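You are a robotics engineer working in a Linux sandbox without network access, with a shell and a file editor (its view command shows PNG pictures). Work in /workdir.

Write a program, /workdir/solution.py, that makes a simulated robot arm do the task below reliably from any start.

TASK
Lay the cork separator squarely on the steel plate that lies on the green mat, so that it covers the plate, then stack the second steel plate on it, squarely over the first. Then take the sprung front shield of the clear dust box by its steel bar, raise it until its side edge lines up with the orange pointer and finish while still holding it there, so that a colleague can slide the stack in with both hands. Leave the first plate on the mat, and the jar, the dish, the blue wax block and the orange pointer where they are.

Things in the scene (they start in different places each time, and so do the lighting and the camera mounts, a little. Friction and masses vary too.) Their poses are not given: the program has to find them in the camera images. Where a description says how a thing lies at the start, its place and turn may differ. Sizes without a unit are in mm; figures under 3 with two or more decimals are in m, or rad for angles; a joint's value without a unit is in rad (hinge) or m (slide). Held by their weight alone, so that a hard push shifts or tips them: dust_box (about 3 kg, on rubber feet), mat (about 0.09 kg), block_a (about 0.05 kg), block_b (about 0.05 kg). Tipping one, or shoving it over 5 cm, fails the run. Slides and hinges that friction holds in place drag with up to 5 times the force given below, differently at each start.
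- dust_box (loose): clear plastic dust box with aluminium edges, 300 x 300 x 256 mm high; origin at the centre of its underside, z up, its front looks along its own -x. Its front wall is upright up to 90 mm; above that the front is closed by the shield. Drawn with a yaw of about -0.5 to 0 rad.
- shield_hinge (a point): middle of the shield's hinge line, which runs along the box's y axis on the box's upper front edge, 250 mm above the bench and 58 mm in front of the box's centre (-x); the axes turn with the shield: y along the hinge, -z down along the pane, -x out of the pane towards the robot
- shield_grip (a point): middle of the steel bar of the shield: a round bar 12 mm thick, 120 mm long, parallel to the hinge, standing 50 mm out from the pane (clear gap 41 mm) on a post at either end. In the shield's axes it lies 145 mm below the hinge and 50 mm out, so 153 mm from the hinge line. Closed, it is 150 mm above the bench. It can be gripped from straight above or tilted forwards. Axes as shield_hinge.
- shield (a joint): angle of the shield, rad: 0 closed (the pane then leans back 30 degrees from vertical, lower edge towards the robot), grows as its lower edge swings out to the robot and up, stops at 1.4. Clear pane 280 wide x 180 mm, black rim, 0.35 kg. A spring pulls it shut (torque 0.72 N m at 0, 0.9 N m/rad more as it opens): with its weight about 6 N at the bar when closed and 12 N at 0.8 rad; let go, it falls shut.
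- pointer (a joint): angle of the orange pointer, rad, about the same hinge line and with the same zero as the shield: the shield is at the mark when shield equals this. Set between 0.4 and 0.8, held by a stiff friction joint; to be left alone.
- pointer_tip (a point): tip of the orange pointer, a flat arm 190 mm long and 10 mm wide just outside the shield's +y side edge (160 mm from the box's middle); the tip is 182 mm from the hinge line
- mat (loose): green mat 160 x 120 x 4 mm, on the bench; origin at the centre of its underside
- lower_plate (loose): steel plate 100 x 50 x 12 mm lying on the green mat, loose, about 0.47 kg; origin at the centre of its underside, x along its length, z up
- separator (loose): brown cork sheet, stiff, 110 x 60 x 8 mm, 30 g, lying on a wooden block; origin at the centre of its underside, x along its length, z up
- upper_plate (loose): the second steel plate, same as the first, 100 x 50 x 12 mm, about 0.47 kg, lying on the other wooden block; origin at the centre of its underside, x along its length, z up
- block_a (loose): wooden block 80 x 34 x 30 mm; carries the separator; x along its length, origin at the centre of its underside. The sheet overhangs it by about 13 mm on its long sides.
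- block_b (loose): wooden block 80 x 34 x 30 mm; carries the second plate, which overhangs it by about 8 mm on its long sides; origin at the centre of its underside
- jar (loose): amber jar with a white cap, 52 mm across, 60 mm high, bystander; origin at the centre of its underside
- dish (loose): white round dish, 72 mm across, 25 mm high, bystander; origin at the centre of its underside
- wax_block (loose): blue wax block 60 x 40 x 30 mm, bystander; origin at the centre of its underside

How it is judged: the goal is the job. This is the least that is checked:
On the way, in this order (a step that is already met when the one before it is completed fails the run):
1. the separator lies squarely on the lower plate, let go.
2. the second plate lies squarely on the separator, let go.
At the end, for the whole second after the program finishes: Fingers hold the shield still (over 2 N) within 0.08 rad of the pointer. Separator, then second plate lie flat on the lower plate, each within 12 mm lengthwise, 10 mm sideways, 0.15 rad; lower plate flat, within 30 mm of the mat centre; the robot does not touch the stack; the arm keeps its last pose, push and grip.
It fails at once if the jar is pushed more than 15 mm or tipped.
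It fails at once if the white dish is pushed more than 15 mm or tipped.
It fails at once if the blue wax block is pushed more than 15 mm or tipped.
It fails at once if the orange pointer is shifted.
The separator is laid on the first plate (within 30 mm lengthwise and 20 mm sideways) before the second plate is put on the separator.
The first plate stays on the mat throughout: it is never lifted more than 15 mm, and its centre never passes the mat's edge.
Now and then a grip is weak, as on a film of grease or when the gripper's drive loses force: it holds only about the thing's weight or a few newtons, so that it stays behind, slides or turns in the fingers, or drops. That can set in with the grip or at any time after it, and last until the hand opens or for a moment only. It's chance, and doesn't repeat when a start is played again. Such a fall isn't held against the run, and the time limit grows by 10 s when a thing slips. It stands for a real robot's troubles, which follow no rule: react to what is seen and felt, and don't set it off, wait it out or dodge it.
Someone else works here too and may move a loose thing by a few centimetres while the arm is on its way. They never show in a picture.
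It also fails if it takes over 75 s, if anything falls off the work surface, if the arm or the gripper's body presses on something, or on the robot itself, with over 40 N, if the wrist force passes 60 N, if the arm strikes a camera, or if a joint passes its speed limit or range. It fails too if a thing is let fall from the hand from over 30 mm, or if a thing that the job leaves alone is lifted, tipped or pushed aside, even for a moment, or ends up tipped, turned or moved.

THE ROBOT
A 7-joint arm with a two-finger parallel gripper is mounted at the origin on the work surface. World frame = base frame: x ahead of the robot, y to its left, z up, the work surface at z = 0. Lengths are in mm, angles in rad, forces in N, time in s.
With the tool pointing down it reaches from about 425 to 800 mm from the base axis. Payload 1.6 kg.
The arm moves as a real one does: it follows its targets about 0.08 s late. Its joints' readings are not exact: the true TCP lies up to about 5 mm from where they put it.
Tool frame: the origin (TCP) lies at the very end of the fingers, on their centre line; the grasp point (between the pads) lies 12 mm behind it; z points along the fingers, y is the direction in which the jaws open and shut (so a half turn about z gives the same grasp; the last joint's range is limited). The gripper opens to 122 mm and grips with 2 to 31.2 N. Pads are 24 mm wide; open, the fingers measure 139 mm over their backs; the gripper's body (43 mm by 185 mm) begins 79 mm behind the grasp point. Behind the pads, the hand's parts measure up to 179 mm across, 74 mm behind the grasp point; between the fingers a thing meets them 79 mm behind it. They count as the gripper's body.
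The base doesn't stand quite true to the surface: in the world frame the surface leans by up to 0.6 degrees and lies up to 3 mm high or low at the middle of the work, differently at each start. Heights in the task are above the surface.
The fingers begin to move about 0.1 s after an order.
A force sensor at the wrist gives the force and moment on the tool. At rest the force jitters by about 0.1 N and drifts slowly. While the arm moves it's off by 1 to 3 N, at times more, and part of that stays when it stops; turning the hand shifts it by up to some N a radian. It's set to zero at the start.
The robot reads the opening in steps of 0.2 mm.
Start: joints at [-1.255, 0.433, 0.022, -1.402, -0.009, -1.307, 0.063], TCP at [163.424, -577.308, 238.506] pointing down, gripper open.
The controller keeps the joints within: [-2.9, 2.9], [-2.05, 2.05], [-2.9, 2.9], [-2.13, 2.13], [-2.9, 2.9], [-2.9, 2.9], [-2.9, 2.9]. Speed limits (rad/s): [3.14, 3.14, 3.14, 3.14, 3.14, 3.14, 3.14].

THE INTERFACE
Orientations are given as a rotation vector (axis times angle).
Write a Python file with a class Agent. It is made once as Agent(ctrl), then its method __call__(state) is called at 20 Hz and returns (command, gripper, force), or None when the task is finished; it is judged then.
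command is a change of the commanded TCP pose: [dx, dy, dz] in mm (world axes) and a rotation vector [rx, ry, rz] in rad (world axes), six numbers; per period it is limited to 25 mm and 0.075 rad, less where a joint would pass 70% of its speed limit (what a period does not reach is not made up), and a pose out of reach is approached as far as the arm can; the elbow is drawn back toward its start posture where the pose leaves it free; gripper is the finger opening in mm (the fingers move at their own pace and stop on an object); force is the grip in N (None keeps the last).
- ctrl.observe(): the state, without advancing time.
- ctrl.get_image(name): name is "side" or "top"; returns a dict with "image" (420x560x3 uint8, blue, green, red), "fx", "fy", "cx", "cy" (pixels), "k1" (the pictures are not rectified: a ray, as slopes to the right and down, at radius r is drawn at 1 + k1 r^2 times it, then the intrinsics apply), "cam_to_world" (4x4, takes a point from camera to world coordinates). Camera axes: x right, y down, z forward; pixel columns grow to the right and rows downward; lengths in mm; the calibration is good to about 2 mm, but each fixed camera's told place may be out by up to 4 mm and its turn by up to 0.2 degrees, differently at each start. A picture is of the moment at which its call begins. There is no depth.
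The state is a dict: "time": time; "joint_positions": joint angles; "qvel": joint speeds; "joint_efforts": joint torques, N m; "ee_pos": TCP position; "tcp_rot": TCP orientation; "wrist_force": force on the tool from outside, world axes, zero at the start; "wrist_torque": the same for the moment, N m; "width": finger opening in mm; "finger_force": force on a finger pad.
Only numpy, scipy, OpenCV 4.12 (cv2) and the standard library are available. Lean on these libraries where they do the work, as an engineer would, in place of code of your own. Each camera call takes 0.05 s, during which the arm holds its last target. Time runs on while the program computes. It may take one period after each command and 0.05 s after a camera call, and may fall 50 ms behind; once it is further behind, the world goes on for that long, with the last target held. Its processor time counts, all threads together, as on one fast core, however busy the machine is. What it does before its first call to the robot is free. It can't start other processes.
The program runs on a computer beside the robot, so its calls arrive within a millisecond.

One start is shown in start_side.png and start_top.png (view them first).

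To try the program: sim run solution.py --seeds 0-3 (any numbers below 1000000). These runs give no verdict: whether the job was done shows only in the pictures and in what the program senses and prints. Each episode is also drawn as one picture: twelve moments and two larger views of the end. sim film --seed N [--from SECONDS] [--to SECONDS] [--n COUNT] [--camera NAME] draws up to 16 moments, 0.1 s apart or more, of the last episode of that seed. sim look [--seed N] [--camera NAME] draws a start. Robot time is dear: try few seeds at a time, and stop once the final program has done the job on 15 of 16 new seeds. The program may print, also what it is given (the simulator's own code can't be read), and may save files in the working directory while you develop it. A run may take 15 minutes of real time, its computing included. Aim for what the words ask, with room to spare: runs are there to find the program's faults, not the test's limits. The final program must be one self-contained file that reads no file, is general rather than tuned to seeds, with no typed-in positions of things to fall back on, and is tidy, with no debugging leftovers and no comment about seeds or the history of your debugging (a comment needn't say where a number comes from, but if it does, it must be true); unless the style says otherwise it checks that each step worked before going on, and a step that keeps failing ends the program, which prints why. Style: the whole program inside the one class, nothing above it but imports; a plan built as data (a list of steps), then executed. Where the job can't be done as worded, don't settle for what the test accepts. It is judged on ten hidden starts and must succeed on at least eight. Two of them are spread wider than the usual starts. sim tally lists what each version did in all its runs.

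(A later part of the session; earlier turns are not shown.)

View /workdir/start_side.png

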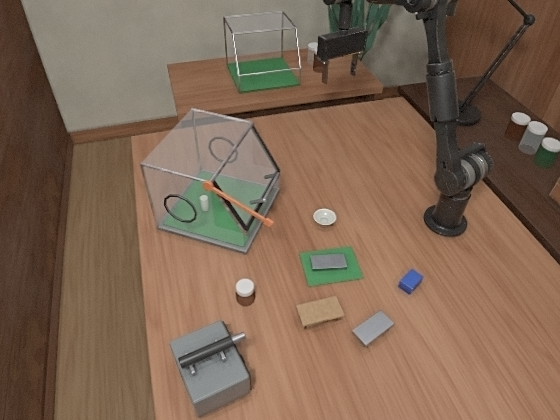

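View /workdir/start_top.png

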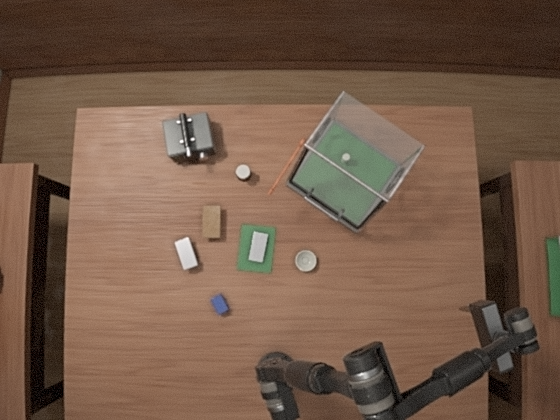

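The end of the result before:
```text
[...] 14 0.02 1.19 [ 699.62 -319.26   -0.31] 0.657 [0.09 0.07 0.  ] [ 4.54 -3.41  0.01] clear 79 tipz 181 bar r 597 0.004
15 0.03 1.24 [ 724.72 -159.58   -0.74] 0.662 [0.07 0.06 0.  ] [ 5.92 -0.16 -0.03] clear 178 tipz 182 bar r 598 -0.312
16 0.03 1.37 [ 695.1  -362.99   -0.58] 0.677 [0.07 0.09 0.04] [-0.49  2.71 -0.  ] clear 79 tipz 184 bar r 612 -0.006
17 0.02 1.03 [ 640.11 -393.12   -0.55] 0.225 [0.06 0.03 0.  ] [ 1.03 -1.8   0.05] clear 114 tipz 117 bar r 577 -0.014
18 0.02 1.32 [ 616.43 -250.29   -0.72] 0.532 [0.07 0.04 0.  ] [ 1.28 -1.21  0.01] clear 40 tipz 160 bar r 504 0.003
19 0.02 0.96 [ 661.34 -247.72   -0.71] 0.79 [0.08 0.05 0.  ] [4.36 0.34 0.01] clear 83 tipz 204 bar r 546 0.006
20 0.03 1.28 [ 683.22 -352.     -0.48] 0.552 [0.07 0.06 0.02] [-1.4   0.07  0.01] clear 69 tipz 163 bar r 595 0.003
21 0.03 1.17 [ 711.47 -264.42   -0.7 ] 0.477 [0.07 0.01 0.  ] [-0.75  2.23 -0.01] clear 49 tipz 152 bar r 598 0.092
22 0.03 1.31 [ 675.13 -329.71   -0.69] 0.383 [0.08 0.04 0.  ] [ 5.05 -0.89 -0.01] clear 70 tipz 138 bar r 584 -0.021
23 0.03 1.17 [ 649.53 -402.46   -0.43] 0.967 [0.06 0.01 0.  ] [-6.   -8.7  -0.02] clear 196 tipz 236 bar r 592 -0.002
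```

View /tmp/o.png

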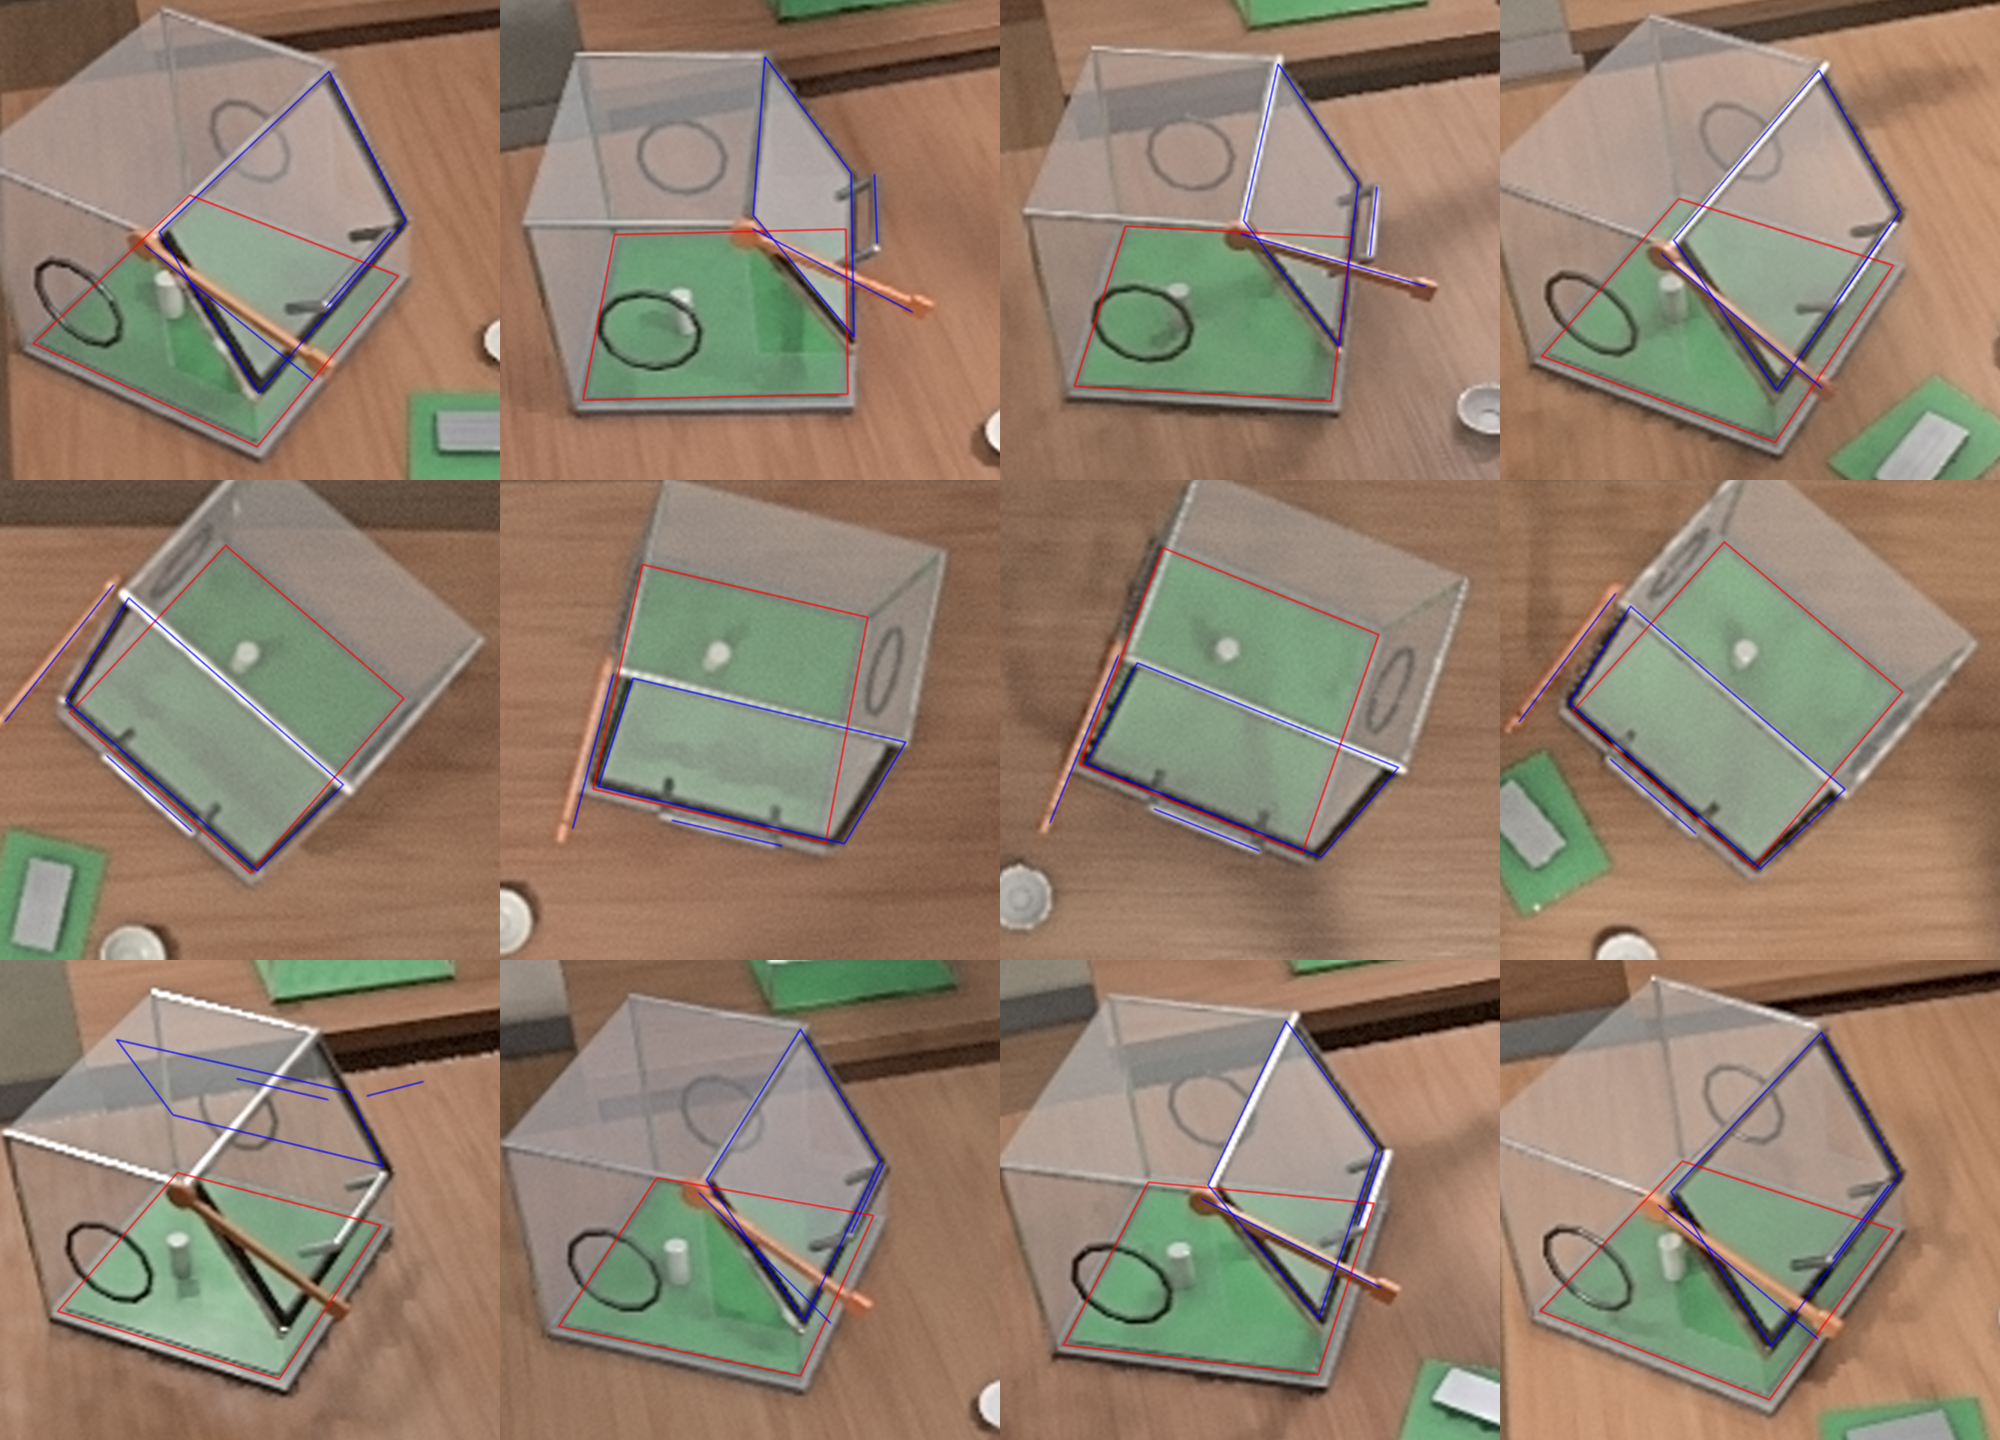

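```bash
cd /workdir; cat > t4.py <<'E'
from t2 import *
import t2
exec(open('p_head.py').read()+open('p_vis.py').read()+open('p_box.py').read()); t2.Agent=Agent
rows=[]
D=load()
for i in (0,1,4,9,10,11,12,17,21,23):
    d=D[i];A=mk(d); V=A.look(); box,_=A.find_box(V)
    if box[3]>0.3: box[3]-=np.pi/2
    X,Z=np.meshgrid(np.arange(-30,210,1.25),np.arange(30,-170,-1.25))
    P=box[:3]+A.turn(box).apply(np.c_[-58-X.ravel(),X.ravel()*0+160,250+Z.ravel()])
    V[1]['im']=d['side'][0]['image']; im=A.sample(V[1],'im',P.reshape(*X.shape,3)); f=im.astype('f4'); l=np.log(f+8)
    g=lambda x:cv2.cvtColor(np.clip(x,0,255).astype('u1'),8)
    rows.append(np.vstack([im,g((f[...,2]-f[...,1])*2+80),g((l[...,2]-l[...,1])*250+80),g((l[...,2]-l[...,0])*250),g((f[...,2]-f[...,0])*2),g(f[...,2])]))
cv2.imwrite('/tmp/o.png',np.hstack(rows))
E
python3 t4.py
```

View /tmp/o.png

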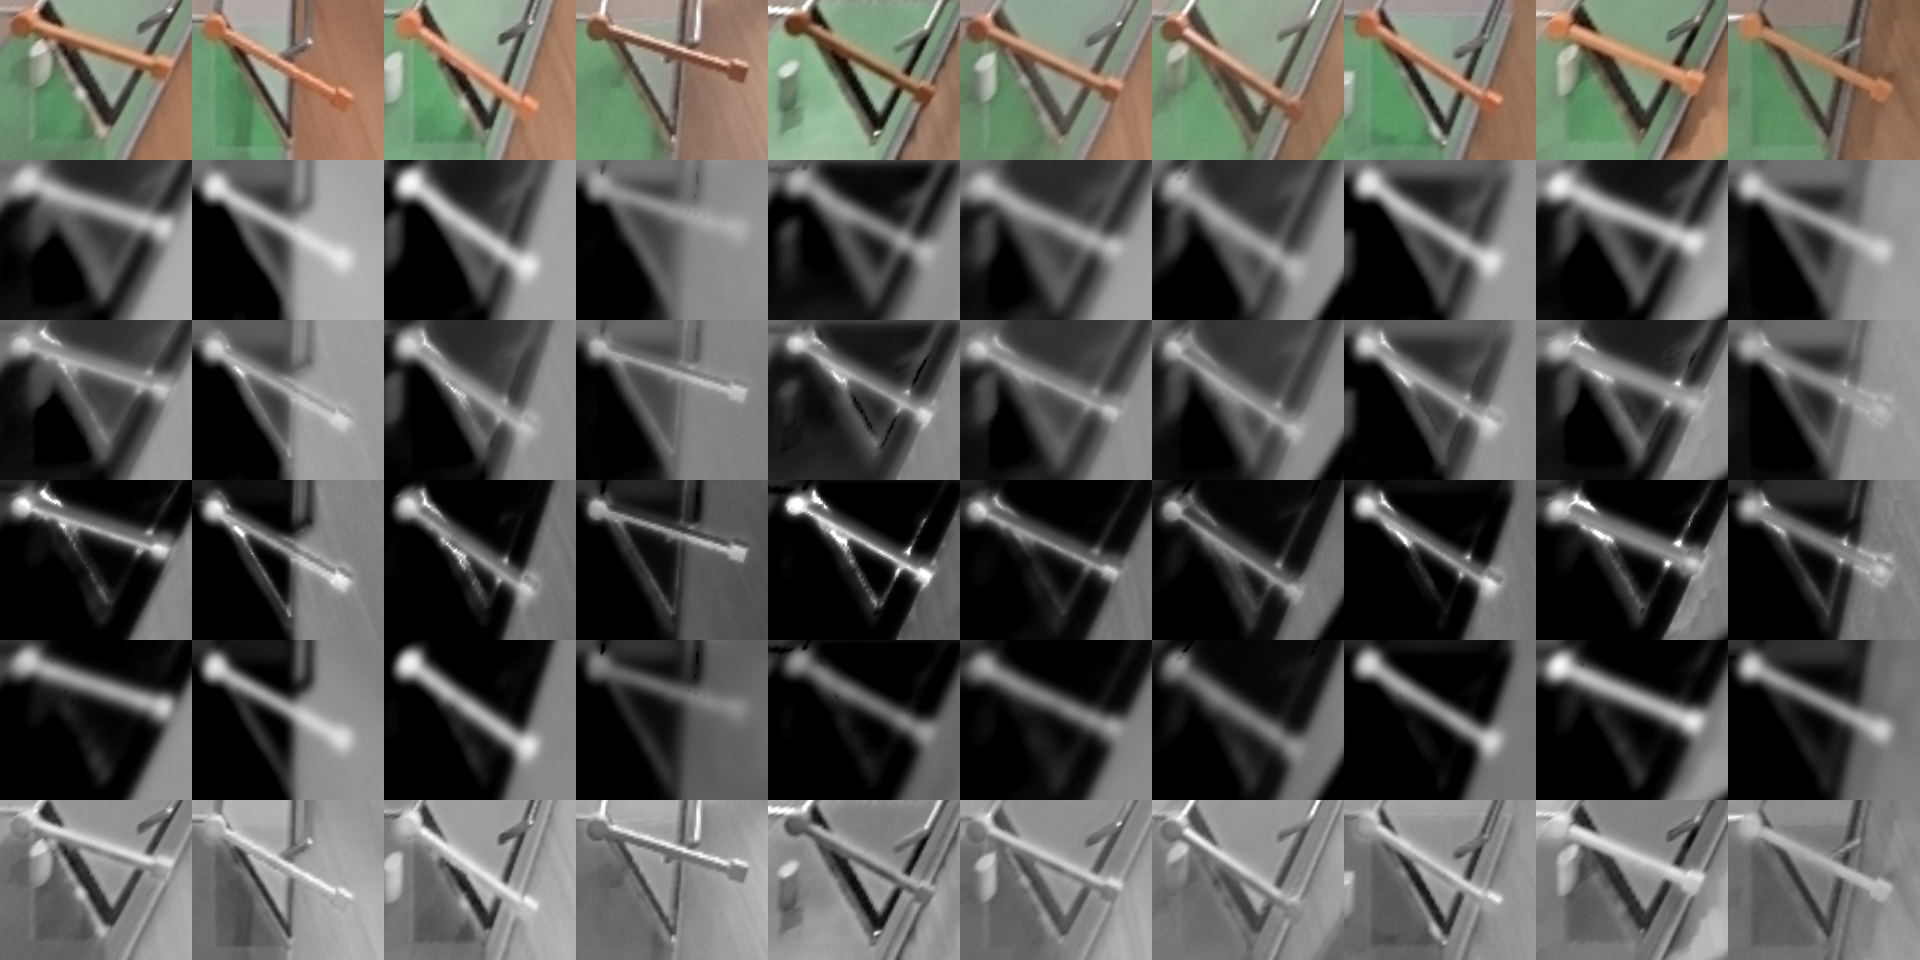

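```bash
cd /workdir; python3 - <<'E'
s=open('p_vis.py').read()
s=s.replace('''            blue, green, red = cv2.split(cv2.log(cv2.GaussianBlur(shot["image"].astype(np.float32) + 8, (0, 0), 0.6)))
''','''            image = cv2.GaussianBlur(shot["image"].astype(np.float32) + 8, (0, 0), 0.6)
            blue, green, red = cv2.split(cv2.log(image))
''').replace('''view["orange"] = np.clip(red - green - 0.7 * bench, 0, 0.25)''','''view["orange"] = np.maximum(image[..., 2] - image[..., 0], 0)
            view["dark"] = -green''')
open('p_vis.py','w').write(s)
s=open('p_box.py').read().replace('[11, 0, 0]','[15, 0, 0]');open('p_box.py','w').write(s)
E
cat > t4.py <<'E'
from t2 import *
import t2
exec(open('p_head.py').read()+open('p_vis.py').read()+open('p_box.py').read()); t2.Agent=Agent
np.set_printoptions(precision=3,suppress=True,linewidth=200)
acc=[[],[],[],[],[],[]]
for i,d in enumerate(load()):
    A=mk(d); V=A.look(); box,ang=A.find_box(V)
    print(i,box[3].round(2),ang.round(3),np.array(A.dbg))
    for k,v in enumerate(V):
        b=A.fit_box([v],box)[0]
        Y,Z=np.meshgrid(np.arange(200,-200,-.8),np.arange(40,-220,-.8))
        v['im']=d[v['name']][0]['image']
        acc[k].append(A.sample(v,'im',A.on_shield(b,0,np.c_[Y.ravel()*0,Y.ravel(),Z.ravel()]).reshape(*Y.shape,3)))
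        Y,X=np.meshgrid(np.arange(200,-200,-.8),np.arange(200,-200,-.8))
        acc[2+k].append(A.sample(v,'im',(b[:3]+A.turn(b).apply(np.c_[X.ravel(),Y.ravel(),Y.ravel()*0+12])).reshape(*Y.shape,3)))
M=[np.mean(a,0).astype('u1') for a in acc[:4]]
for m in M[:2]: cv2.rectangle(m,(75,50),(425,275),(255,0,0))
for m in M[2:]: cv2.rectangle(m,(75,75),(425,425),(255,0,0))
cv2.imwrite('/tmp/o.png',cv2.resize(np.vstack([np.hstack(M[:2]),np.hstack(M[2:])]),None,fx=1.6,fy=1.6))
E
python3 t4.py
```

View /tmp/o.png

```text
0 -0.74 0.733 [ 0.059 49.69  15.398]
1 -0.27 0.54 [ 0.064 47.329  2.332]
2 -0.71 0.651 [ 0.059 33.027 11.477]
3 -0.7 0.641 [ 0.061 50.401 14.575]
4 -0.61 0.426 [ 0.071 57.918 11.981]
5 -0.46 0.431 [ 0.077 69.403  6.608]
6 -0.56 0.803 [ 0.066 45.885 13.506]
7 -0.64 0.526 [ 0.084 56.535  8.692]
8 -0.36 0.696 [ 0.056 47.183 15.435]
9 -0.35 0.746 [ 0.067 24.618  2.205]
10 -0.66 0.537 [ 0.081 38.494 13.426]
11 -0.67 0.608 [ 0.057 38.336  8.258]
12 -0.73 0.449 [ 0.063 31.601  1.894]
13 -0.62 0.447 [ 0.066 53.528 10.482]
14 -0.31 0.664 [ 0.094 39.628  2.281]
15 -0.74 0.642 [ 0.072 36.326 13.193]
16 -0.58 0.658 [ 0.073 38.868 24.294]
17 -0.56 0.479 [ 0.063 54.562  7.557]
18 -0.72 0.527 [ 0.069 36.266 10.295]
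19 -0.71 0.792 [ 0.076 42.796 14.461]
20 -0.48 0.548 [ 0.071 43.734  3.698]
21 -0.7 0.653 [ 0.064 55.218 13.749]
22 -0.69 0.659 [ 0.075 46.343 12.883]
23 -0.42 0.591 [ 0.062 46.079 18.077]
```

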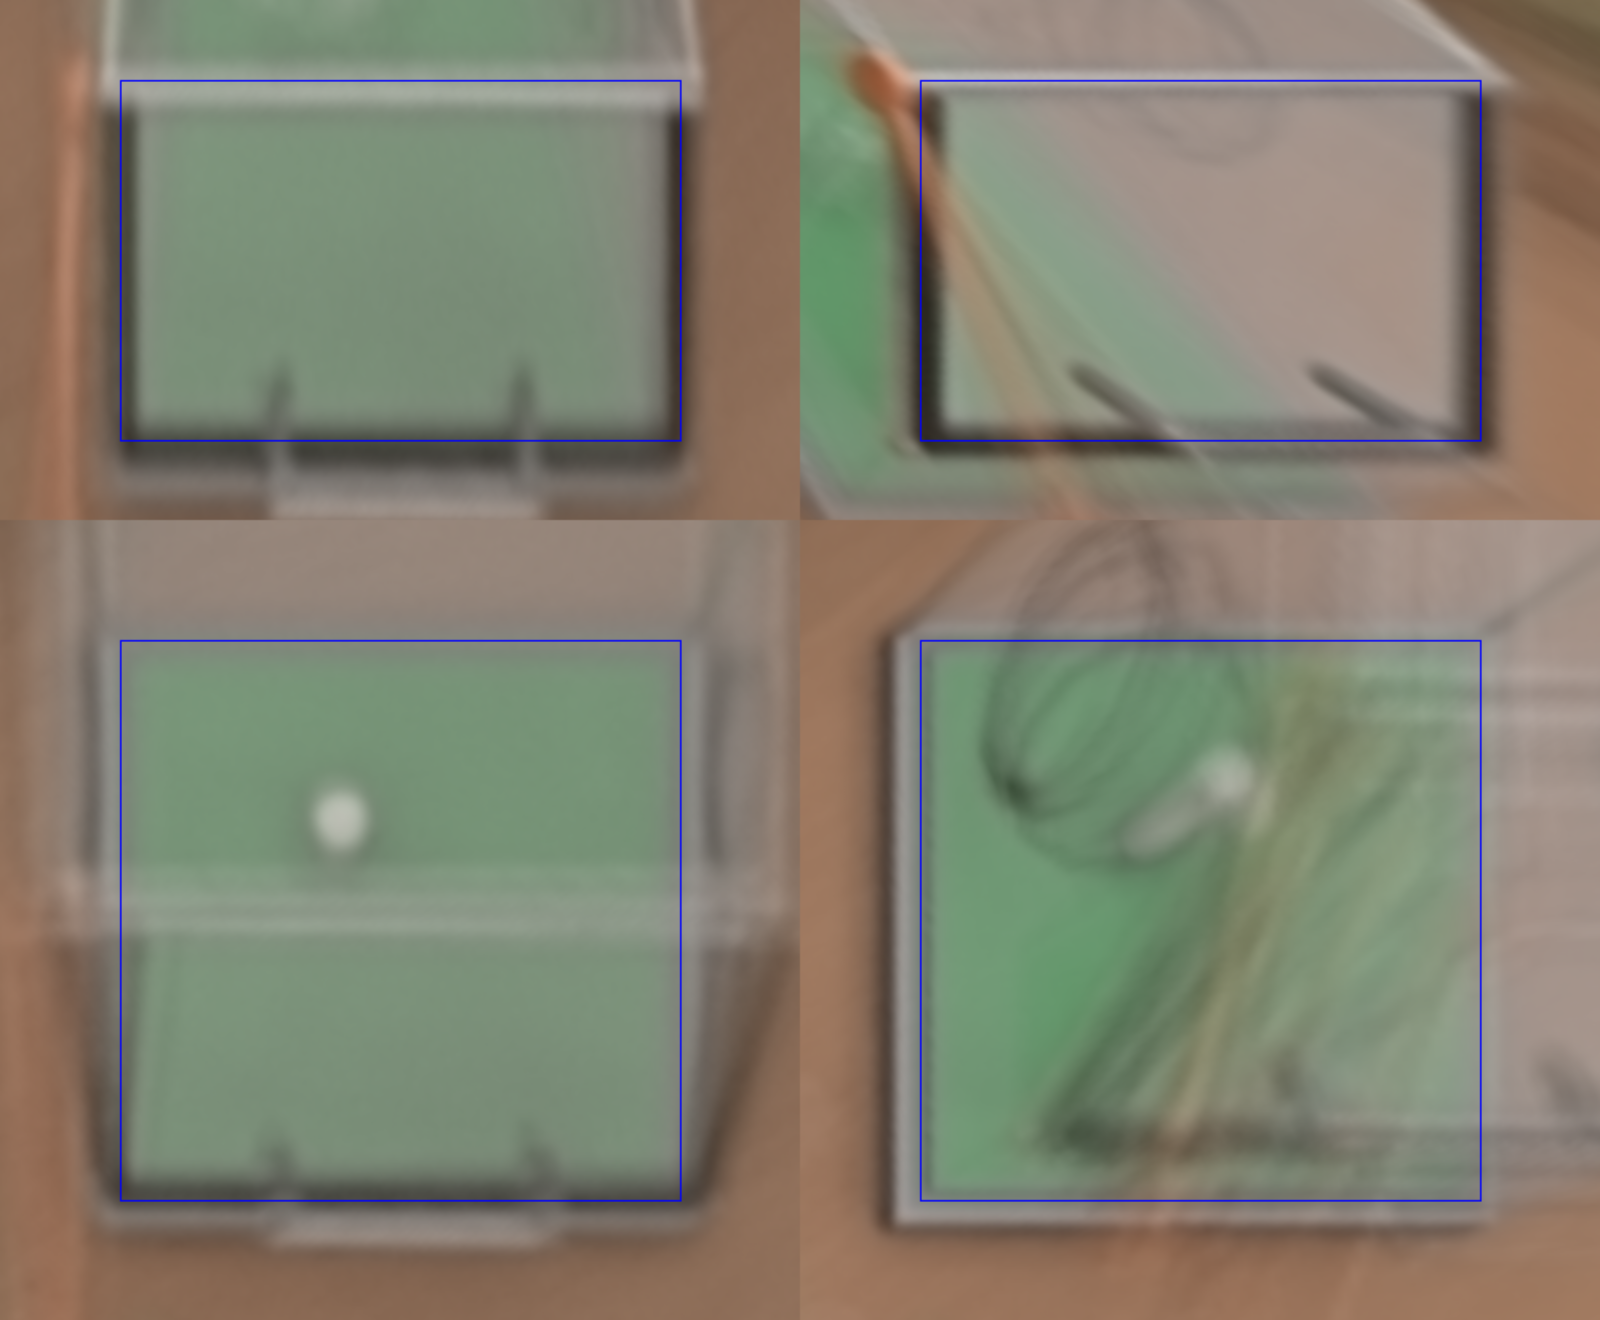

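```bash
cd /workdir; python3 - <<'E'
s=open('p_head.py').read()
s=s.replace('''        "box_floor": (280, 280, 2, "green"),\n''','').replace("    FLOOR_HEIGHT = 12\n",'''    FLOOR_HALF, FLOOR_HEIGHT = 137, 12
''').replace("    # the hand in",'''    BAR = np.array([-50.0, 0.0, -145.0])
    # the shield's black rim: lines in its axes, each with a vector to the line's flanks
    RIM = [(np.linspace([0, 138, -30], [0, 138, -170], 20), np.array([-6, 8, 0])),
           (np.linspace([0, -138, -30], [0, -138, -170], 20), np.array([-6, 8, 0])),
           (np.linspace([0, -125, -180], [0, 125, -180], 30), np.array([-6, 0, 12]))]
    # the hand in''')
open('p_head.py','w').write(s)
E
cat > p_box.py <<'E'

    # ----------------------------------------------------------------- dust box

    def ridge(self, view, layer, box, angle, lines):
        """Mean contrast to their flanks of lines given in the shield's axes."""
        points = np.concatenate([[line - flank, line, line + flank] for line, flank in lines], axis=1)
        points = self.on_shield(box, angle, points.reshape(-1, 3)).reshape(3, -1, 3)
        left, middle, right = self.sample(view, layer, points)
        keep = self.sample(view, "clear", points).min(axis=0) > 0.7
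        return (keep * (middle - (left + right) / 2)).sum() / max(keep.sum(), 0.4 * keep.size)

    def fit_box(self, views, start, rim_weight):
        """Fits the box's green floor and, with this weight, the rim of its shut shield."""
        along = np.linspace(-0.9, 0.9, 24) * self.FLOOR_HALF
        quarter_turns = Rotation.from_euler("z", np.arange(4)[:, None] * np.pi / 2).as_matrix()
        outline = np.array([np.concatenate(
            np.c_[np.full(24, self.FLOOR_HALF + d), along, np.full(24, self.FLOOR_HEIGHT)] @ quarter_turns)
            for d in (-5, 5)])

        def pose_of(x):
            return self.flat_pose(x, 0, x[2] / self.FLOOR_HALF)

        def cost(x):
            box, score = pose_of(x), 0.0
            points = outline @ self.turn(box).as_matrix().T + box[:3]
            for view in views:
                inner, outer = self.sample(view, "floor", points)
                keep = self.sample(view, "clear", points).min(axis=0) > 0.7
                score += 10 * (keep * (inner - outer)).sum() / max(keep.sum(), 0.4 * keep.size)
                if rim_weight:
                    score += rim_weight * self.ridge(view, "dark", box, 0, self.RIM)
            return -score / len(views)

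        x = np.array([start[0], start[1], start[3] * self.FLOOR_HALF])
        fit = minimize(cost, x, method="Nelder-Mead",
                       options={"initial_simplex": x + 6 * np.eye(4, 3, -1), "xatol": 0.2, "fatol": 0.005})
        return pose_of(fit.x), -fit.fun

    def fit_pointer(self, view, box):
        """The pointer's angle and its contrast; the line may pass a little beside the hinge."""
        def cost(x):
            line = np.linspace([x[1], 160, -10], [x[1], 160, -180], 40)
            return -self.ridge(view, "orange", box, x[0] / 100, [(line, np.array([15, 0, 0]))])

        x = np.array(min(((a, 0.0) for a in np.arange(20, 100, 3.0)), key=cost))
        fit = minimize(cost, x, method="Nelder-Mead",
                       options={"initial_simplex": x + 2 * np.eye(3, 2, -1), "xatol": 0.1, "fatol": 0.05})
        return fit.x[0] / 100, -fit.fun

    def fit_shield(self, view, box):
        """The shield's angle and the contrast of its rim."""
        angles = np.arange(-0.06, 1.1, 0.01)
        contrast = [self.ridge(view, "dark", box, angle, self.RIM) for angle in angles]
        return angles[np.argmax(contrast)], max(contrast)

    def find_box(self, views):
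        """The box's pose and a score; the shield's rim tells which side is the front."""
        middle, _, yaw = max(self.green_patches(views[0]), key=lambda patch: patch[1])
        floor, _ = self.fit_box(views, self.flat_pose(middle, 0, yaw), 0)
        bearing = np.arctan2(floor[1], floor[0])
        yaws = bearing + self.half_turn(floor[3] + np.array([0, np.pi / 2]) - bearing)
        return max((self.fit_box(views, self.flat_pose(floor, 0, yaw), 2) for yaw in yaws), key=lambda fit: fit[1])
E
python3 - <<'E'
s=open('/workdir/t3.py').read()
s=s.replace("box,ang=A.find_box(V);","box,bs=A.find_box(V); sb=A.fit_box(V[1:],box,2)[0]; ang,pc=A.fit_pointer(V[1],sb); A.dbg=(bs,pc,*A.fit_shield(V[1],sb));")
s=s.replace("A.fit_box(V[:1],box)[0]-A.fit_box(V[1:],box)[0]","A.fit_box(V[:1],box,2)[0]-sb").replace("A.fit_box(V[1:],box)[0]","box").replace("draw(A,im,v,'box_floor',box+[0,0,12,0,0,0],k)","pass")
s+='''
log,ims=pickle.load(open('mv.pkl','rb')); T=[]
for d in (ims[1],ims[2],ims[4],ims[5]):
    A=mk(d); V=A.look(); c=[]
    for v in V:
        im=d[v['name']][0]['image'].copy()
        for s in A.robot_solids(): cv2.polylines(im,[cv2.convexHull(np.int32(A.project(v,s)+.5))],True,(0,255,255))
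        c.append(im[170:420,120:370] if v['name']=='top' else im[50:300,250:500])
    T.append(np.vstack(c))
cv2.imwrite('/tmp/o2.png',cv2.resize(np.hstack(T),None,fx=2,fy=2))
'''
open('/workdir/t3.py','w').write(s)
E
python3 t3.py
```

View /tmp/o.png

View /tmp/o2.png

```text
0 0.06 1.13 [ 722.58 -259.3    -0.75] 0.747 [ 1.6  48.74  0.    0.33] [ 0.02 -1.15  0.01] clear 135 tipz 196 bar r 612 -0.002
1 0.05 1.17 [ 662.91 -328.45   -0.27] 0.548 [ 1.2  47.58  0.    0.05] [ 2.59 -1.71  0.01] clear 212 tipz 163 bar r 570 -0.008
2 0.06 1.21 [ 744.9  -304.5    -0.72] 0.666 [ 1.48 32.64  0.    0.27] [-1.03 -2.28  0.01] clear 211 tipz 182 bar r 643 -0.005
3 0.06 1.21 [ 715.77 -287.23   -0.71] 0.652 [ 1.49 50.07  0.    0.26] [ 0.   -3.81  0.01] clear 32 tipz 180 bar r 609 0.0
4 0.05 1.11 [ 646.59 -237.4    -0.6 ] 0.411 [ 1.52 57.44  0.    0.17] [-1.52 -2.99 -0.  ] clear 0 tipz 142 bar r 522 -0.001
5 0.06 1.06 [ 623.59 -214.78   -0.47] 0.432 [ 1.42 67.66  0.    0.09] [3.48 2.24 0.01] clear 88 tipz 145 bar r 488 -0.001
6 0.06 1.15 [ 716.01 -199.43   -0.56] 0.8 [ 1.33 44.83  0.    0.16] [2.72 0.52 0.  ] clear 113 tipz 205 bar r 579 -0.001
7 0.06 1.18 [ 627.42 -308.01   -0.62] 0.495 [ 1.59 56.19  0.    0.12] [ 1.12 -0.53 -0.02] clear 144 tipz 154 bar r 528 0.009
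8 0.06 1.10 [ 630.07 -393.23   -0.35] 0.685 [ 1.2  47.42  0.    0.07] [-1.59 -4.93 -0.  ] clear 210 tipz 186 bar r 574 0.003
9 0.06 1.28 [ 631.11 -351.56   -0.35] 0.753 [ 1.27 24.42  0.02  0.06] [-1.1  0.5 -0. ] clear 92 tipz 197 bar r 551 0.002
10 0.06 1.35 [ 638.5  -376.46   -0.67] 0.547 [ 1.72 37.7   0.    0.34] [-0.7   1.88  0.02] clear 195 tipz 163 bar r 569 -0.006
11 0.06 1.03 [ 746.03 -323.84   -0.67] 0.636 [ 1.24 38.04  0.    0.16] [-1.75 -3.79  0.01] clear 278 tipz 177 bar r 647 -0.017
12 0.06 1.17 [ 660.31 -245.25   -0.74] 0.413 [ 1.32 31.64 -0.01  0.09] [-1.93  4.96 -0.03] clear 57 tipz 142 bar r 547 0.047
13 0.06 1.20 [ 665.38 -266.89   -0.61] 0.419 [ 1.33 53.23  0.    0.16] [-2.8   3.31 -0.03] clear 115 tipz 143 bar r 549 0.016
14 0.06 1.19 [ 701.86 -318.34   -0.32] 0.678 [ 1.59 39.27  0.06  0.1 ] [-0.02 -1.03  0.  ] clear 75 tipz 184 bar r 598 -0.004
15 0.06 1.24 [ 722.61 -159.32   -0.74] 0.644 [ 1.62 35.06  0.    0.31] [ 2.74 -0.65  0.01] clear 177 tipz 179 bar r 596 0.001
16 0.06 1.37 [ 698.2  -360.94   -0.55] 0.615 [ 1.36 38.24  0.    0.16] [-5.69  0.05 -0.05] clear 80 tipz 174 bar r 613 0.012
17 0.06 1.03 [ 640.89 -390.15   -0.56] 0.474 [ 1.28 54.04  0.    0.14] [-1.09 -0.64 -0.01] clear 97 tipz 151 bar r 577 0.003
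18 0.06 1.32 [ 618.61 -250.58   -0.69] 0.481 [ 1.45 36.29  0.    0.16] [-1.91  0.14 -0.03] clear 43 tipz 152 bar r 505 0.01
19 0.06 0.96 [ 662.79 -246.02   -0.7 ] 0.764 [ 1.55 42.38  0.    0.13] [-2.47  1.25 -0.01] clear 82 tipz 199 bar r 546 0.003
20 0.06 1.28 [ 681.37 -346.43   -0.48] 0.545 [ 1.24 42.25  0.    0.16] [ 0.01  0.19 -0.02] clear 65 tipz 162 bar r 591 0.011
21 0.06 1.17 [ 711.15 -263.43   -0.71] 0.663 [ 1.53 54.23  0.    0.27] [1.83 1.05 0.  ] clear 40 tipz 182 bar r 598 0.006
22 0.06 1.31 [ 670.8  -326.35   -0.7 ] 0.678 [ 1.72 45.26  0.01  0.32] [-0.25  2.66  0.01] clear 43 tipz 184 bar r 579 -0.0
23 0.06 1.17 [ 649.5  -403.42   -0.43] 0.592 [ 1.36 45.82  0.    0.08] [-1.62 -2.28 -0.01] clear 197 tipz 170 bar r 593 0.003
```

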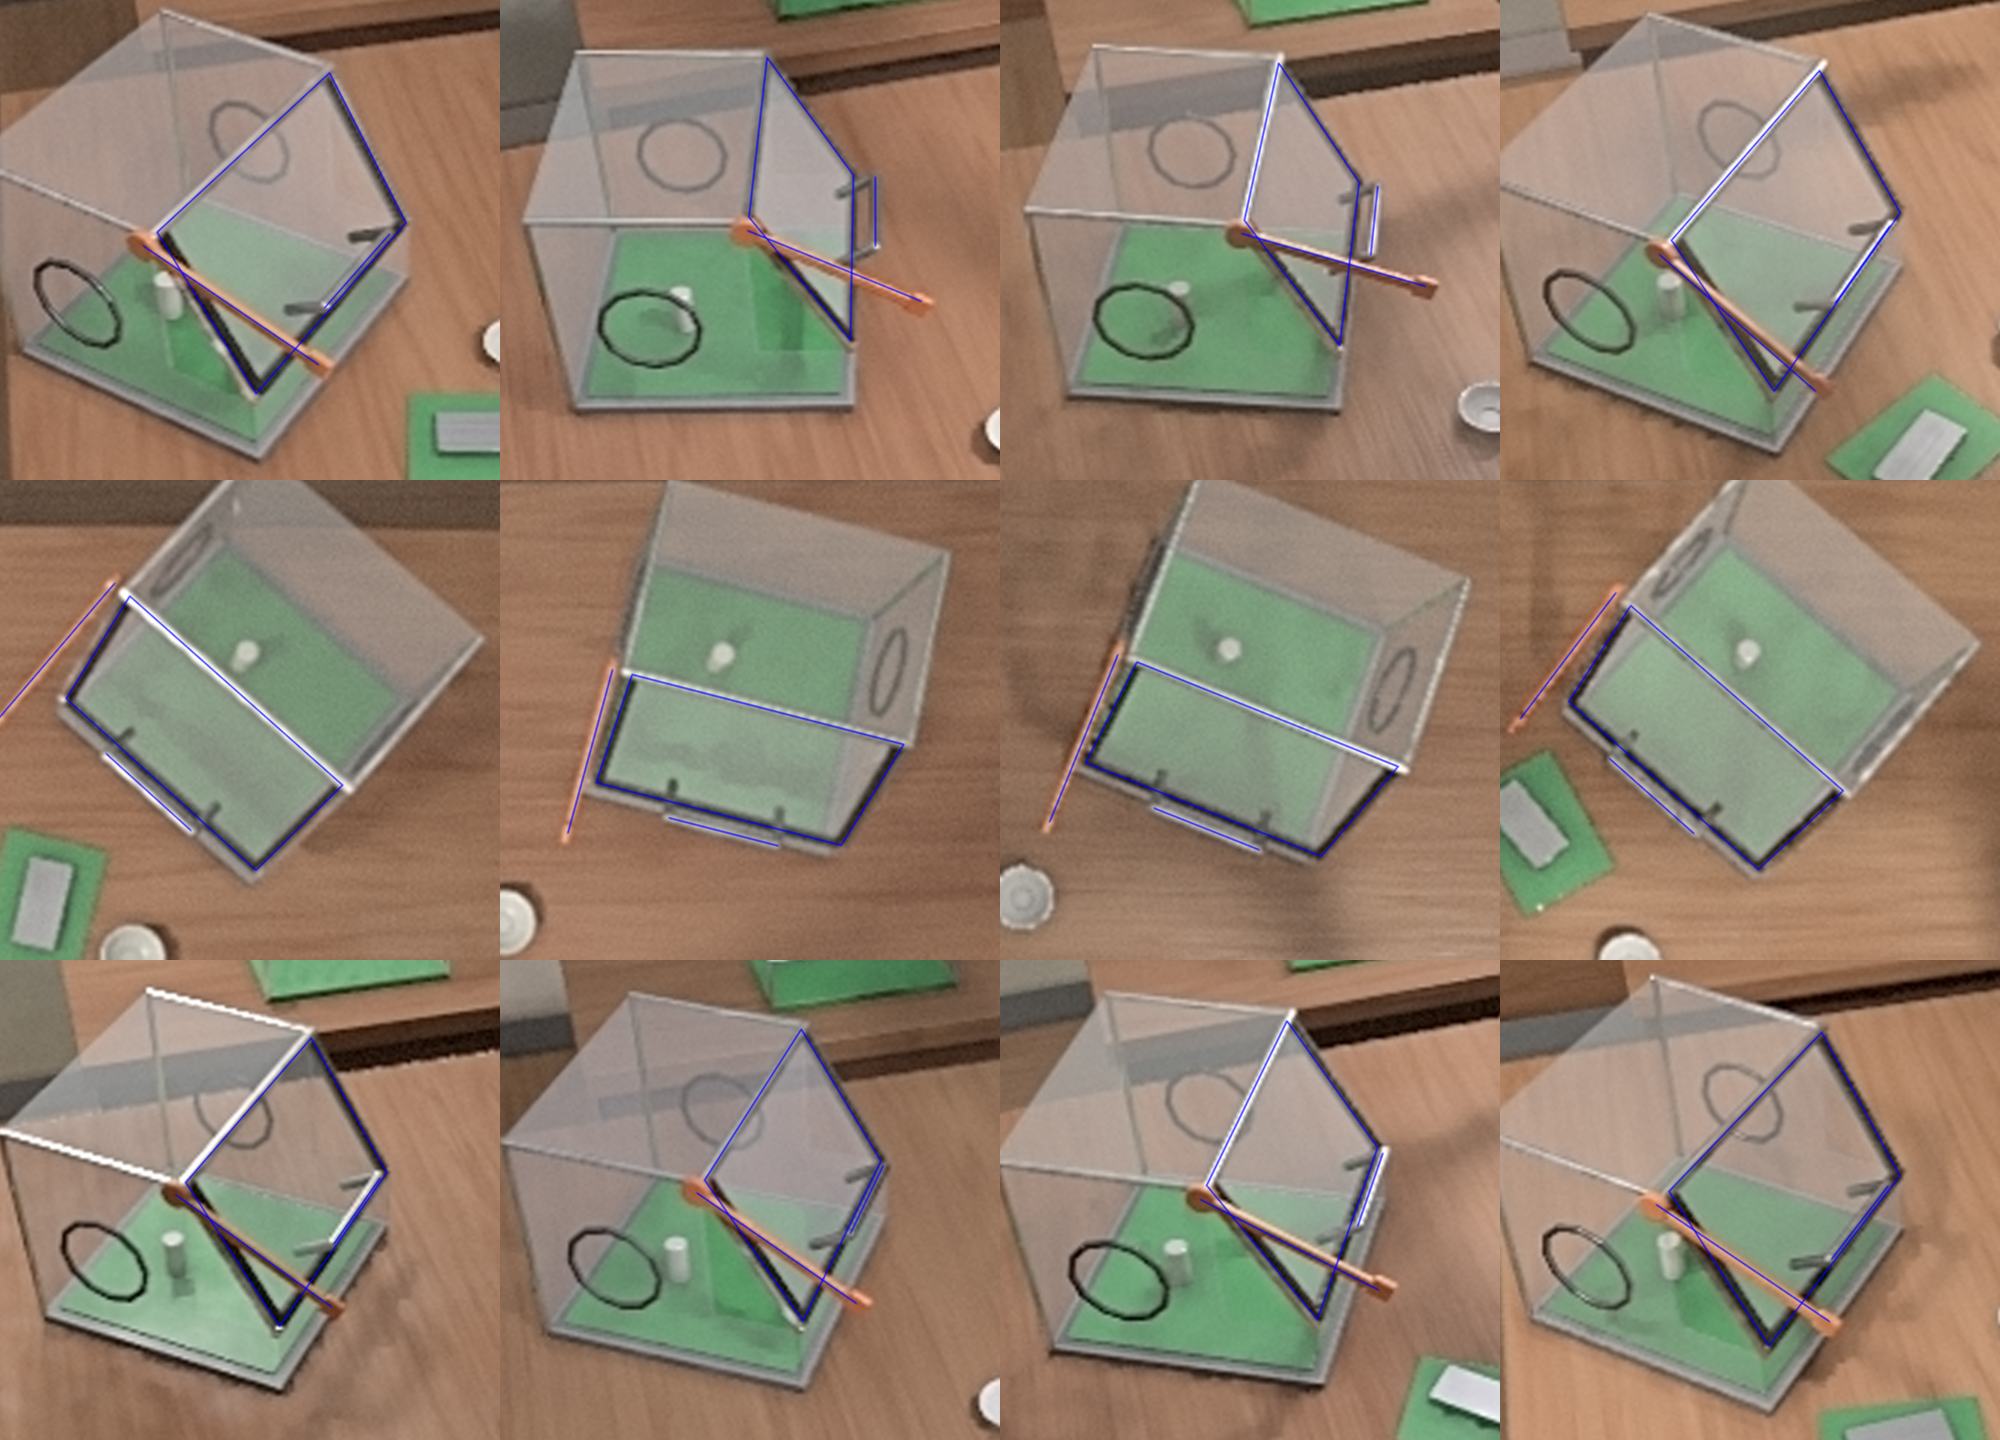

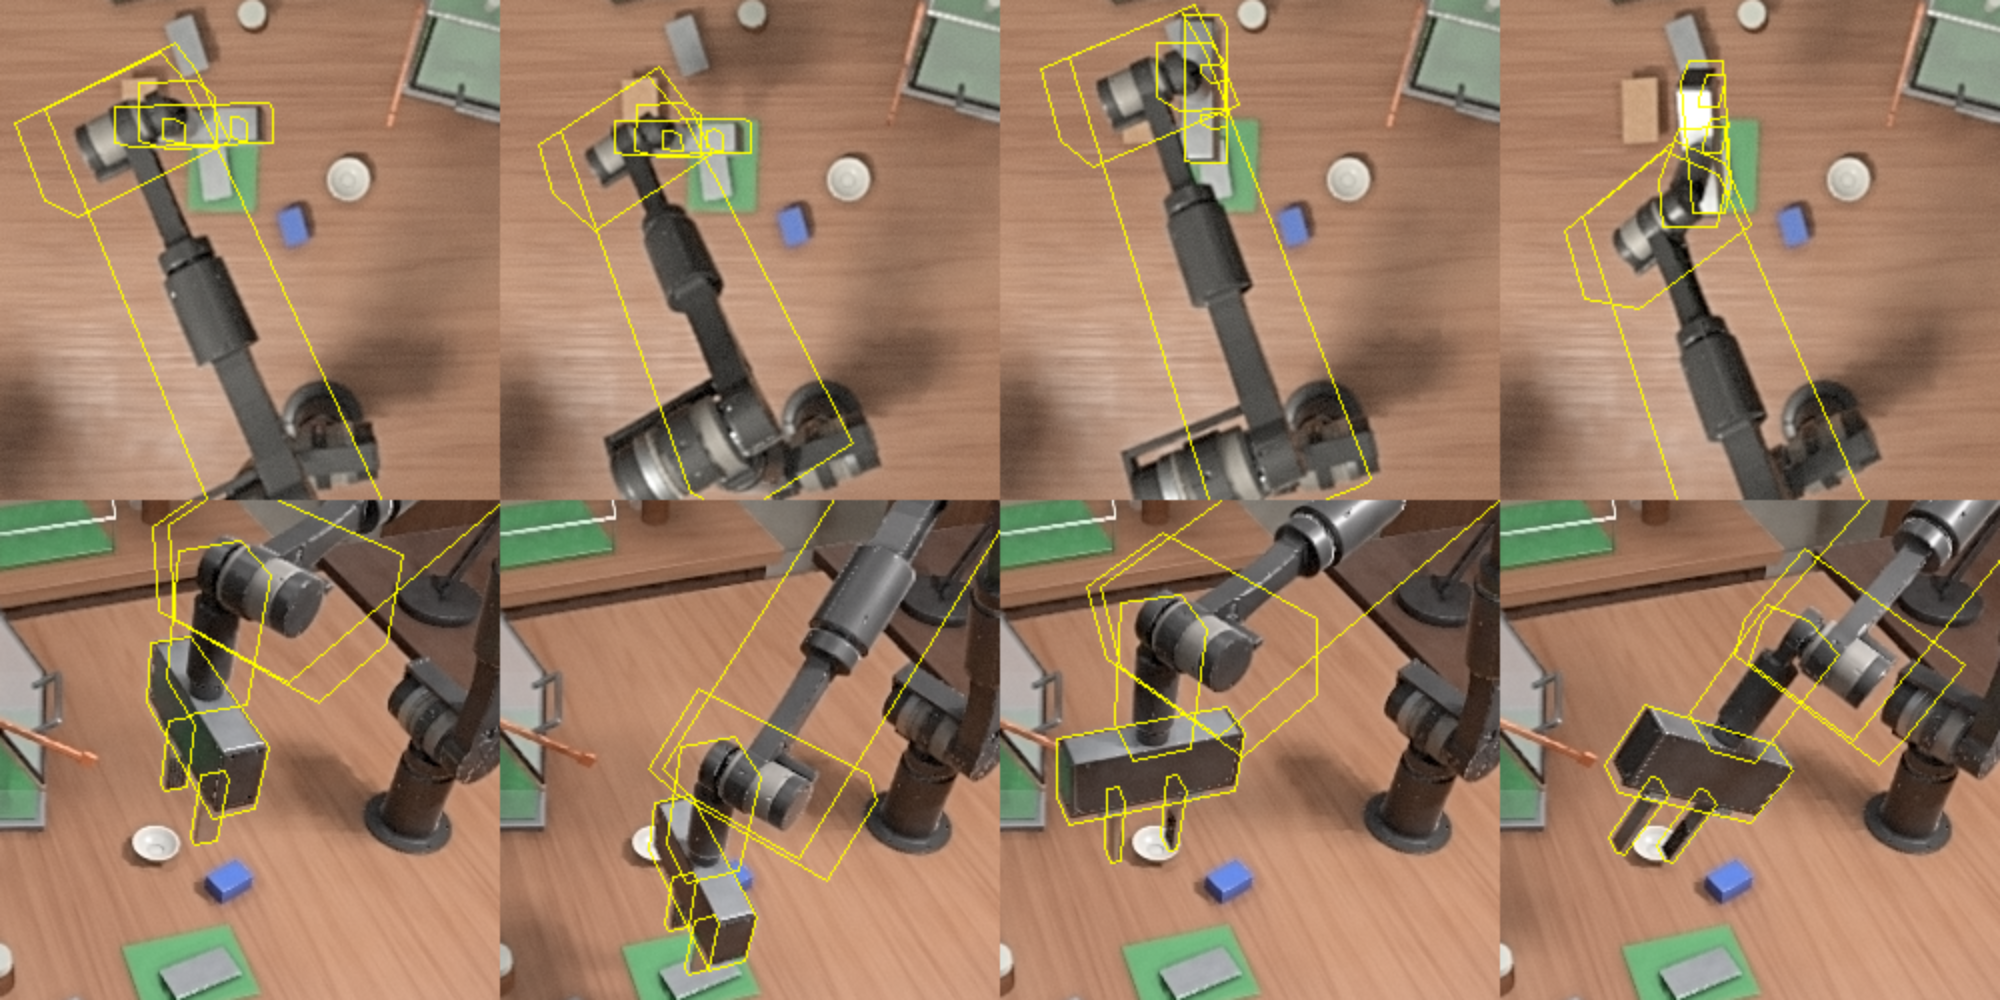

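```bash
cd /workdir; python3 - <<'E'
s=open('p_head.py').read()
a=s.index("    # the shield's black rim"); b=s.index("    # the hand in")
s=s[:a]+'''    # the shield's black rim as lines in its axes
    RIM = np.linspace([[0, 138, -30], [0, -138, -30], [0, -125, -180]],
                      [[0, 138, -170], [0, -138, -170], [0, 125, -180]], 24, axis=1)
'''+s[b:]
s=s.replace("from scipy.interpolate import PchipInterpolator\n","").replace("(30, 30, 70)","(25, 25, 70)")
open('p_head.py','w').write(s)
s=open('p_box.py').read()
a=s.index("    def ridge"); b=s.index("    def fit_box")
s=s[:a]+'''    def ridge(self, view, layer, box, angle, lines, flank):
        """Mean contrast of lines, given in the shield's axes, to the pixels `flank` beside them."""
        pixels = self.project(view, self.on_shield(box, angle, lines.reshape(-1, 3))).reshape(len(lines), -1, 2)
        normal = (pixels[:, -1:] - pixels[:, :1])[..., ::-1] * [1, -1]
        normal *= flank / np.linalg.norm(normal, axis=-1, keepdims=True)
        pixels = np.array([pixels - normal, pixels, pixels + normal], np.float32).reshape(3, -1, 2)
        left, middle, right = cv2.remap(view[layer], pixels, None, cv2.INTER_LINEAR)
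        keep = cv2.remap(view["clear"], pixels, None, cv2.INTER_LINEAR).min(axis=0) > 0.7
        return (keep * (middle - (left + right) / 2)).sum() / max(keep.sum(), 0.4 * keep.size)

'''+s[b:]
s=s.replace("self.RIM)","self.RIM, 3)").replace("[(line, np.array([15, 0, 0]))])","line[None], 5)")
open('p_box.py','w').write(s)
s=open('p_vis.py').read()
s=s.replace("[((0, 50, 0), (45, 90, 45)), ((0, 40, -210), (50, 65, 250))]","[((0, 38, 0), (28, 66, 28)), ((0, 35, -210), (28, 30, 210))]")
s=s.replace("def candidates(self, views, name, centre, z, radius, count):","def candidates(self, views, name, centre, z, radius, count, yaws):").replace("for yaw in np.arange(-90, 90, 6.0):","for yaw in np.degrees(yaws):")
s=s.replace('''    def find(self, views, name, centre, z, radius, count=2):
        """The best pose of a flat thing at a known height, with its score and share seen."""
        fits = [self.refine(views, name, pose) for pose in self.candidates(views, name, centre, z, radius, count)]
''','''    def find(self, views, name, centre, z, radius, count=2, yaw=None):
        """The best pose of a flat thing at a known height, with its score and share seen."""
        yaws, free = (self.ALL_YAWS, (0, 1, 3)) if yaw is None else ([yaw], (0, 1))
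        starts = self.candidates(views, name, centre, z, radius, count, yaws)
        fits = [self.refine(views, name, start, free) for start in starts]
''')
open('p_vis.py','w').write(s)
E
cat >> p_head.py <<'E'
    ALL_YAWS = np.radians(np.arange(-90, 90, 6))
E
python3 t3.py | cut -c1-150
```

```text
0 0.05 1.13 [ 723.81 -258.92   -0.74] 0.725 [ 2.2  68.7   0.    0.69] [-1.46 -1.85 -0.01] clear 133 tipz 192 bar r 612 0.009
1 0.05 1.17 [ 662.49 -328.76   -0.28] 0.547 [ 1.85 53.5   0.    0.4 ] [ 2.86 -1.31  0.01] clear 212 tipz 163 bar r 569 -0.002
2 0.05 1.21 [ 746.27 -304.64   -0.71] 0.654 [ 2.01 46.9   0.    0.54] [-1.28 -2.61  0.  ] clear 212 tipz 180 bar r 644 -0.002
3 0.05 1.21 [ 716.48 -287.24   -0.7 ] 0.634 [ 2.15 74.9   0.    0.62] [-0.35 -3.54 -0.01] clear 32 tipz 177 bar r 609 0.012
4 0.05 1.11 [ 646.12 -237.92   -0.6 ] 0.415 [ 2.29 73.84  0.    0.64] [-0.1  -0.36 -0.  ] clear 0 tipz 142 bar r 522 -0.001
5 0.05 1.06 [ 623.35 -214.58   -0.46] 0.427 [ 2.22 77.94  0.    0.59] [1.72 2.73 0.01] clear 89 tipz 144 bar r 487 -0.001
6 0.05 1.15 [ 714.61 -200.07   -0.56] 0.809 [ 2.   54.65  0.    0.73] [4.26 2.55 0.01] clear 112 tipz 207 bar r 578 -0.007
7 0.05 1.18 [ 625.81 -308.22   -0.63] 0.518 [ 2.43 73.37  0.    0.57] [0.48 0.71 0.  ] clear 144 tipz 158 bar r 527 -0.003
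8 0.05 1.10 [ 630.43 -394.07   -0.36] 0.693 [ 1.96 54.89  0.    0.46] [-1.46 -5.01 -0.01] clear 209 tipz 187 bar r 574 0.003
9 0.05 1.28 [ 631.36 -351.76   -0.36] 0.756 [ 2.04 28.35  0.    0.4 ] [ 0.25 -0.17 -0.  ] clear 92 tipz 198 bar r 552 0.0
10 0.05 1.35 [ 638.28 -375.49   -0.66] 0.543 [ 2.72 51.59  0.    0.94] [-0.76  1.67  0.01] clear 195 tipz 162 bar r 569 -0.007
11 0.05 1.03 [ 747.37 -324.14   -0.68] 0.614 [ 1.67 54.68  0.    0.39] [-2.95 -4.53 -0.01] clear 281 tipz 174 bar r 649 0.001
12 0.05 1.17 [ 660.51 -245.78   -0.74] 0.449 [ 1.91 45.33  0.    0.32] [ 1.34  4.03 -0.  ] clear 55 tipz 148 bar r 547 0.006
13 0.05 1.20 [ 662.06 -266.87   -0.62] 0.443 [ 2.1  70.29  0.    0.62] [-0.84  4.14 -0.  ] clear 114 tipz 147 bar r 547 0.004
14 0.05 1.19 [ 695.8  -315.73   -0.32] 0.676 [ 2.72 44.5   0.    0.79] [0.23 1.18 0.  ] clear 74 tipz 184 bar r 592 -0.0
15 0.05 1.24 [ 723.09 -159.54   -0.73] 0.631 [ 2.46 52.76  0.    0.91] [ 1.37  0.64 -0.01] clear 176 tipz 176 bar r 595 -0.001
16 0.05 1.37 [ 693.14 -360.19   -0.58] 0.66 [ 2.28 47.07  0.01  0.69] [-0.8   1.14  0.  ] clear 76 tipz 181 bar r 608 -0.001
17 0.05 1.03 [ 639.89 -389.84   -0.56] 0.484 [ 1.99 67.7   0.    0.59] [ 0.38  1.83 -0.  ] clear 95 tipz 153 bar r 576 -0.001
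18 0.05 1.32 [ 615.35 -249.99   -0.71] 0.514 [ 2.52 48.06  0.    0.86] [ 0.78 -1.24 -0.  ] clear 40 tipz 157 bar r 503 -0.004
19 0.05 0.96 [ 659.81 -245.63   -0.71] 0.787 [ 2.31 57.07  0.    0.6 ] [ 0.84  1.35 -0.  ] clear 83 tipz 203 bar r 544 -0.0
20 0.05 1.28 [ 680.43 -346.69   -0.49] 0.556 [ 1.93 51.18  0.    0.63] [ 0.32  2.03 -0.01] clear 64 tipz 164 bar r 590 -0.002
21 0.05 1.17 [ 711.1  -263.66   -0.71] 0.668 [ 2.24 76.37  0.    0.73] [0.79 0.19 0.01] clear 40 tipz 183 bar r 599 -0.0
22 0.05 1.31 [ 671.14 -325.78   -0.7 ] 0.669 [ 2.73 62.83  0.    0.96] [-0.02  3.74  0.01] clear 43 tipz 183 bar r 579 -0.002
23 0.05 1.17 [ 649.71 -404.11   -0.43] 0.594 [ 2.16 54.17  0.    0.46] [-1.62 -0.62 -0.01] clear 197 tipz 170 bar r 593 0.006
```

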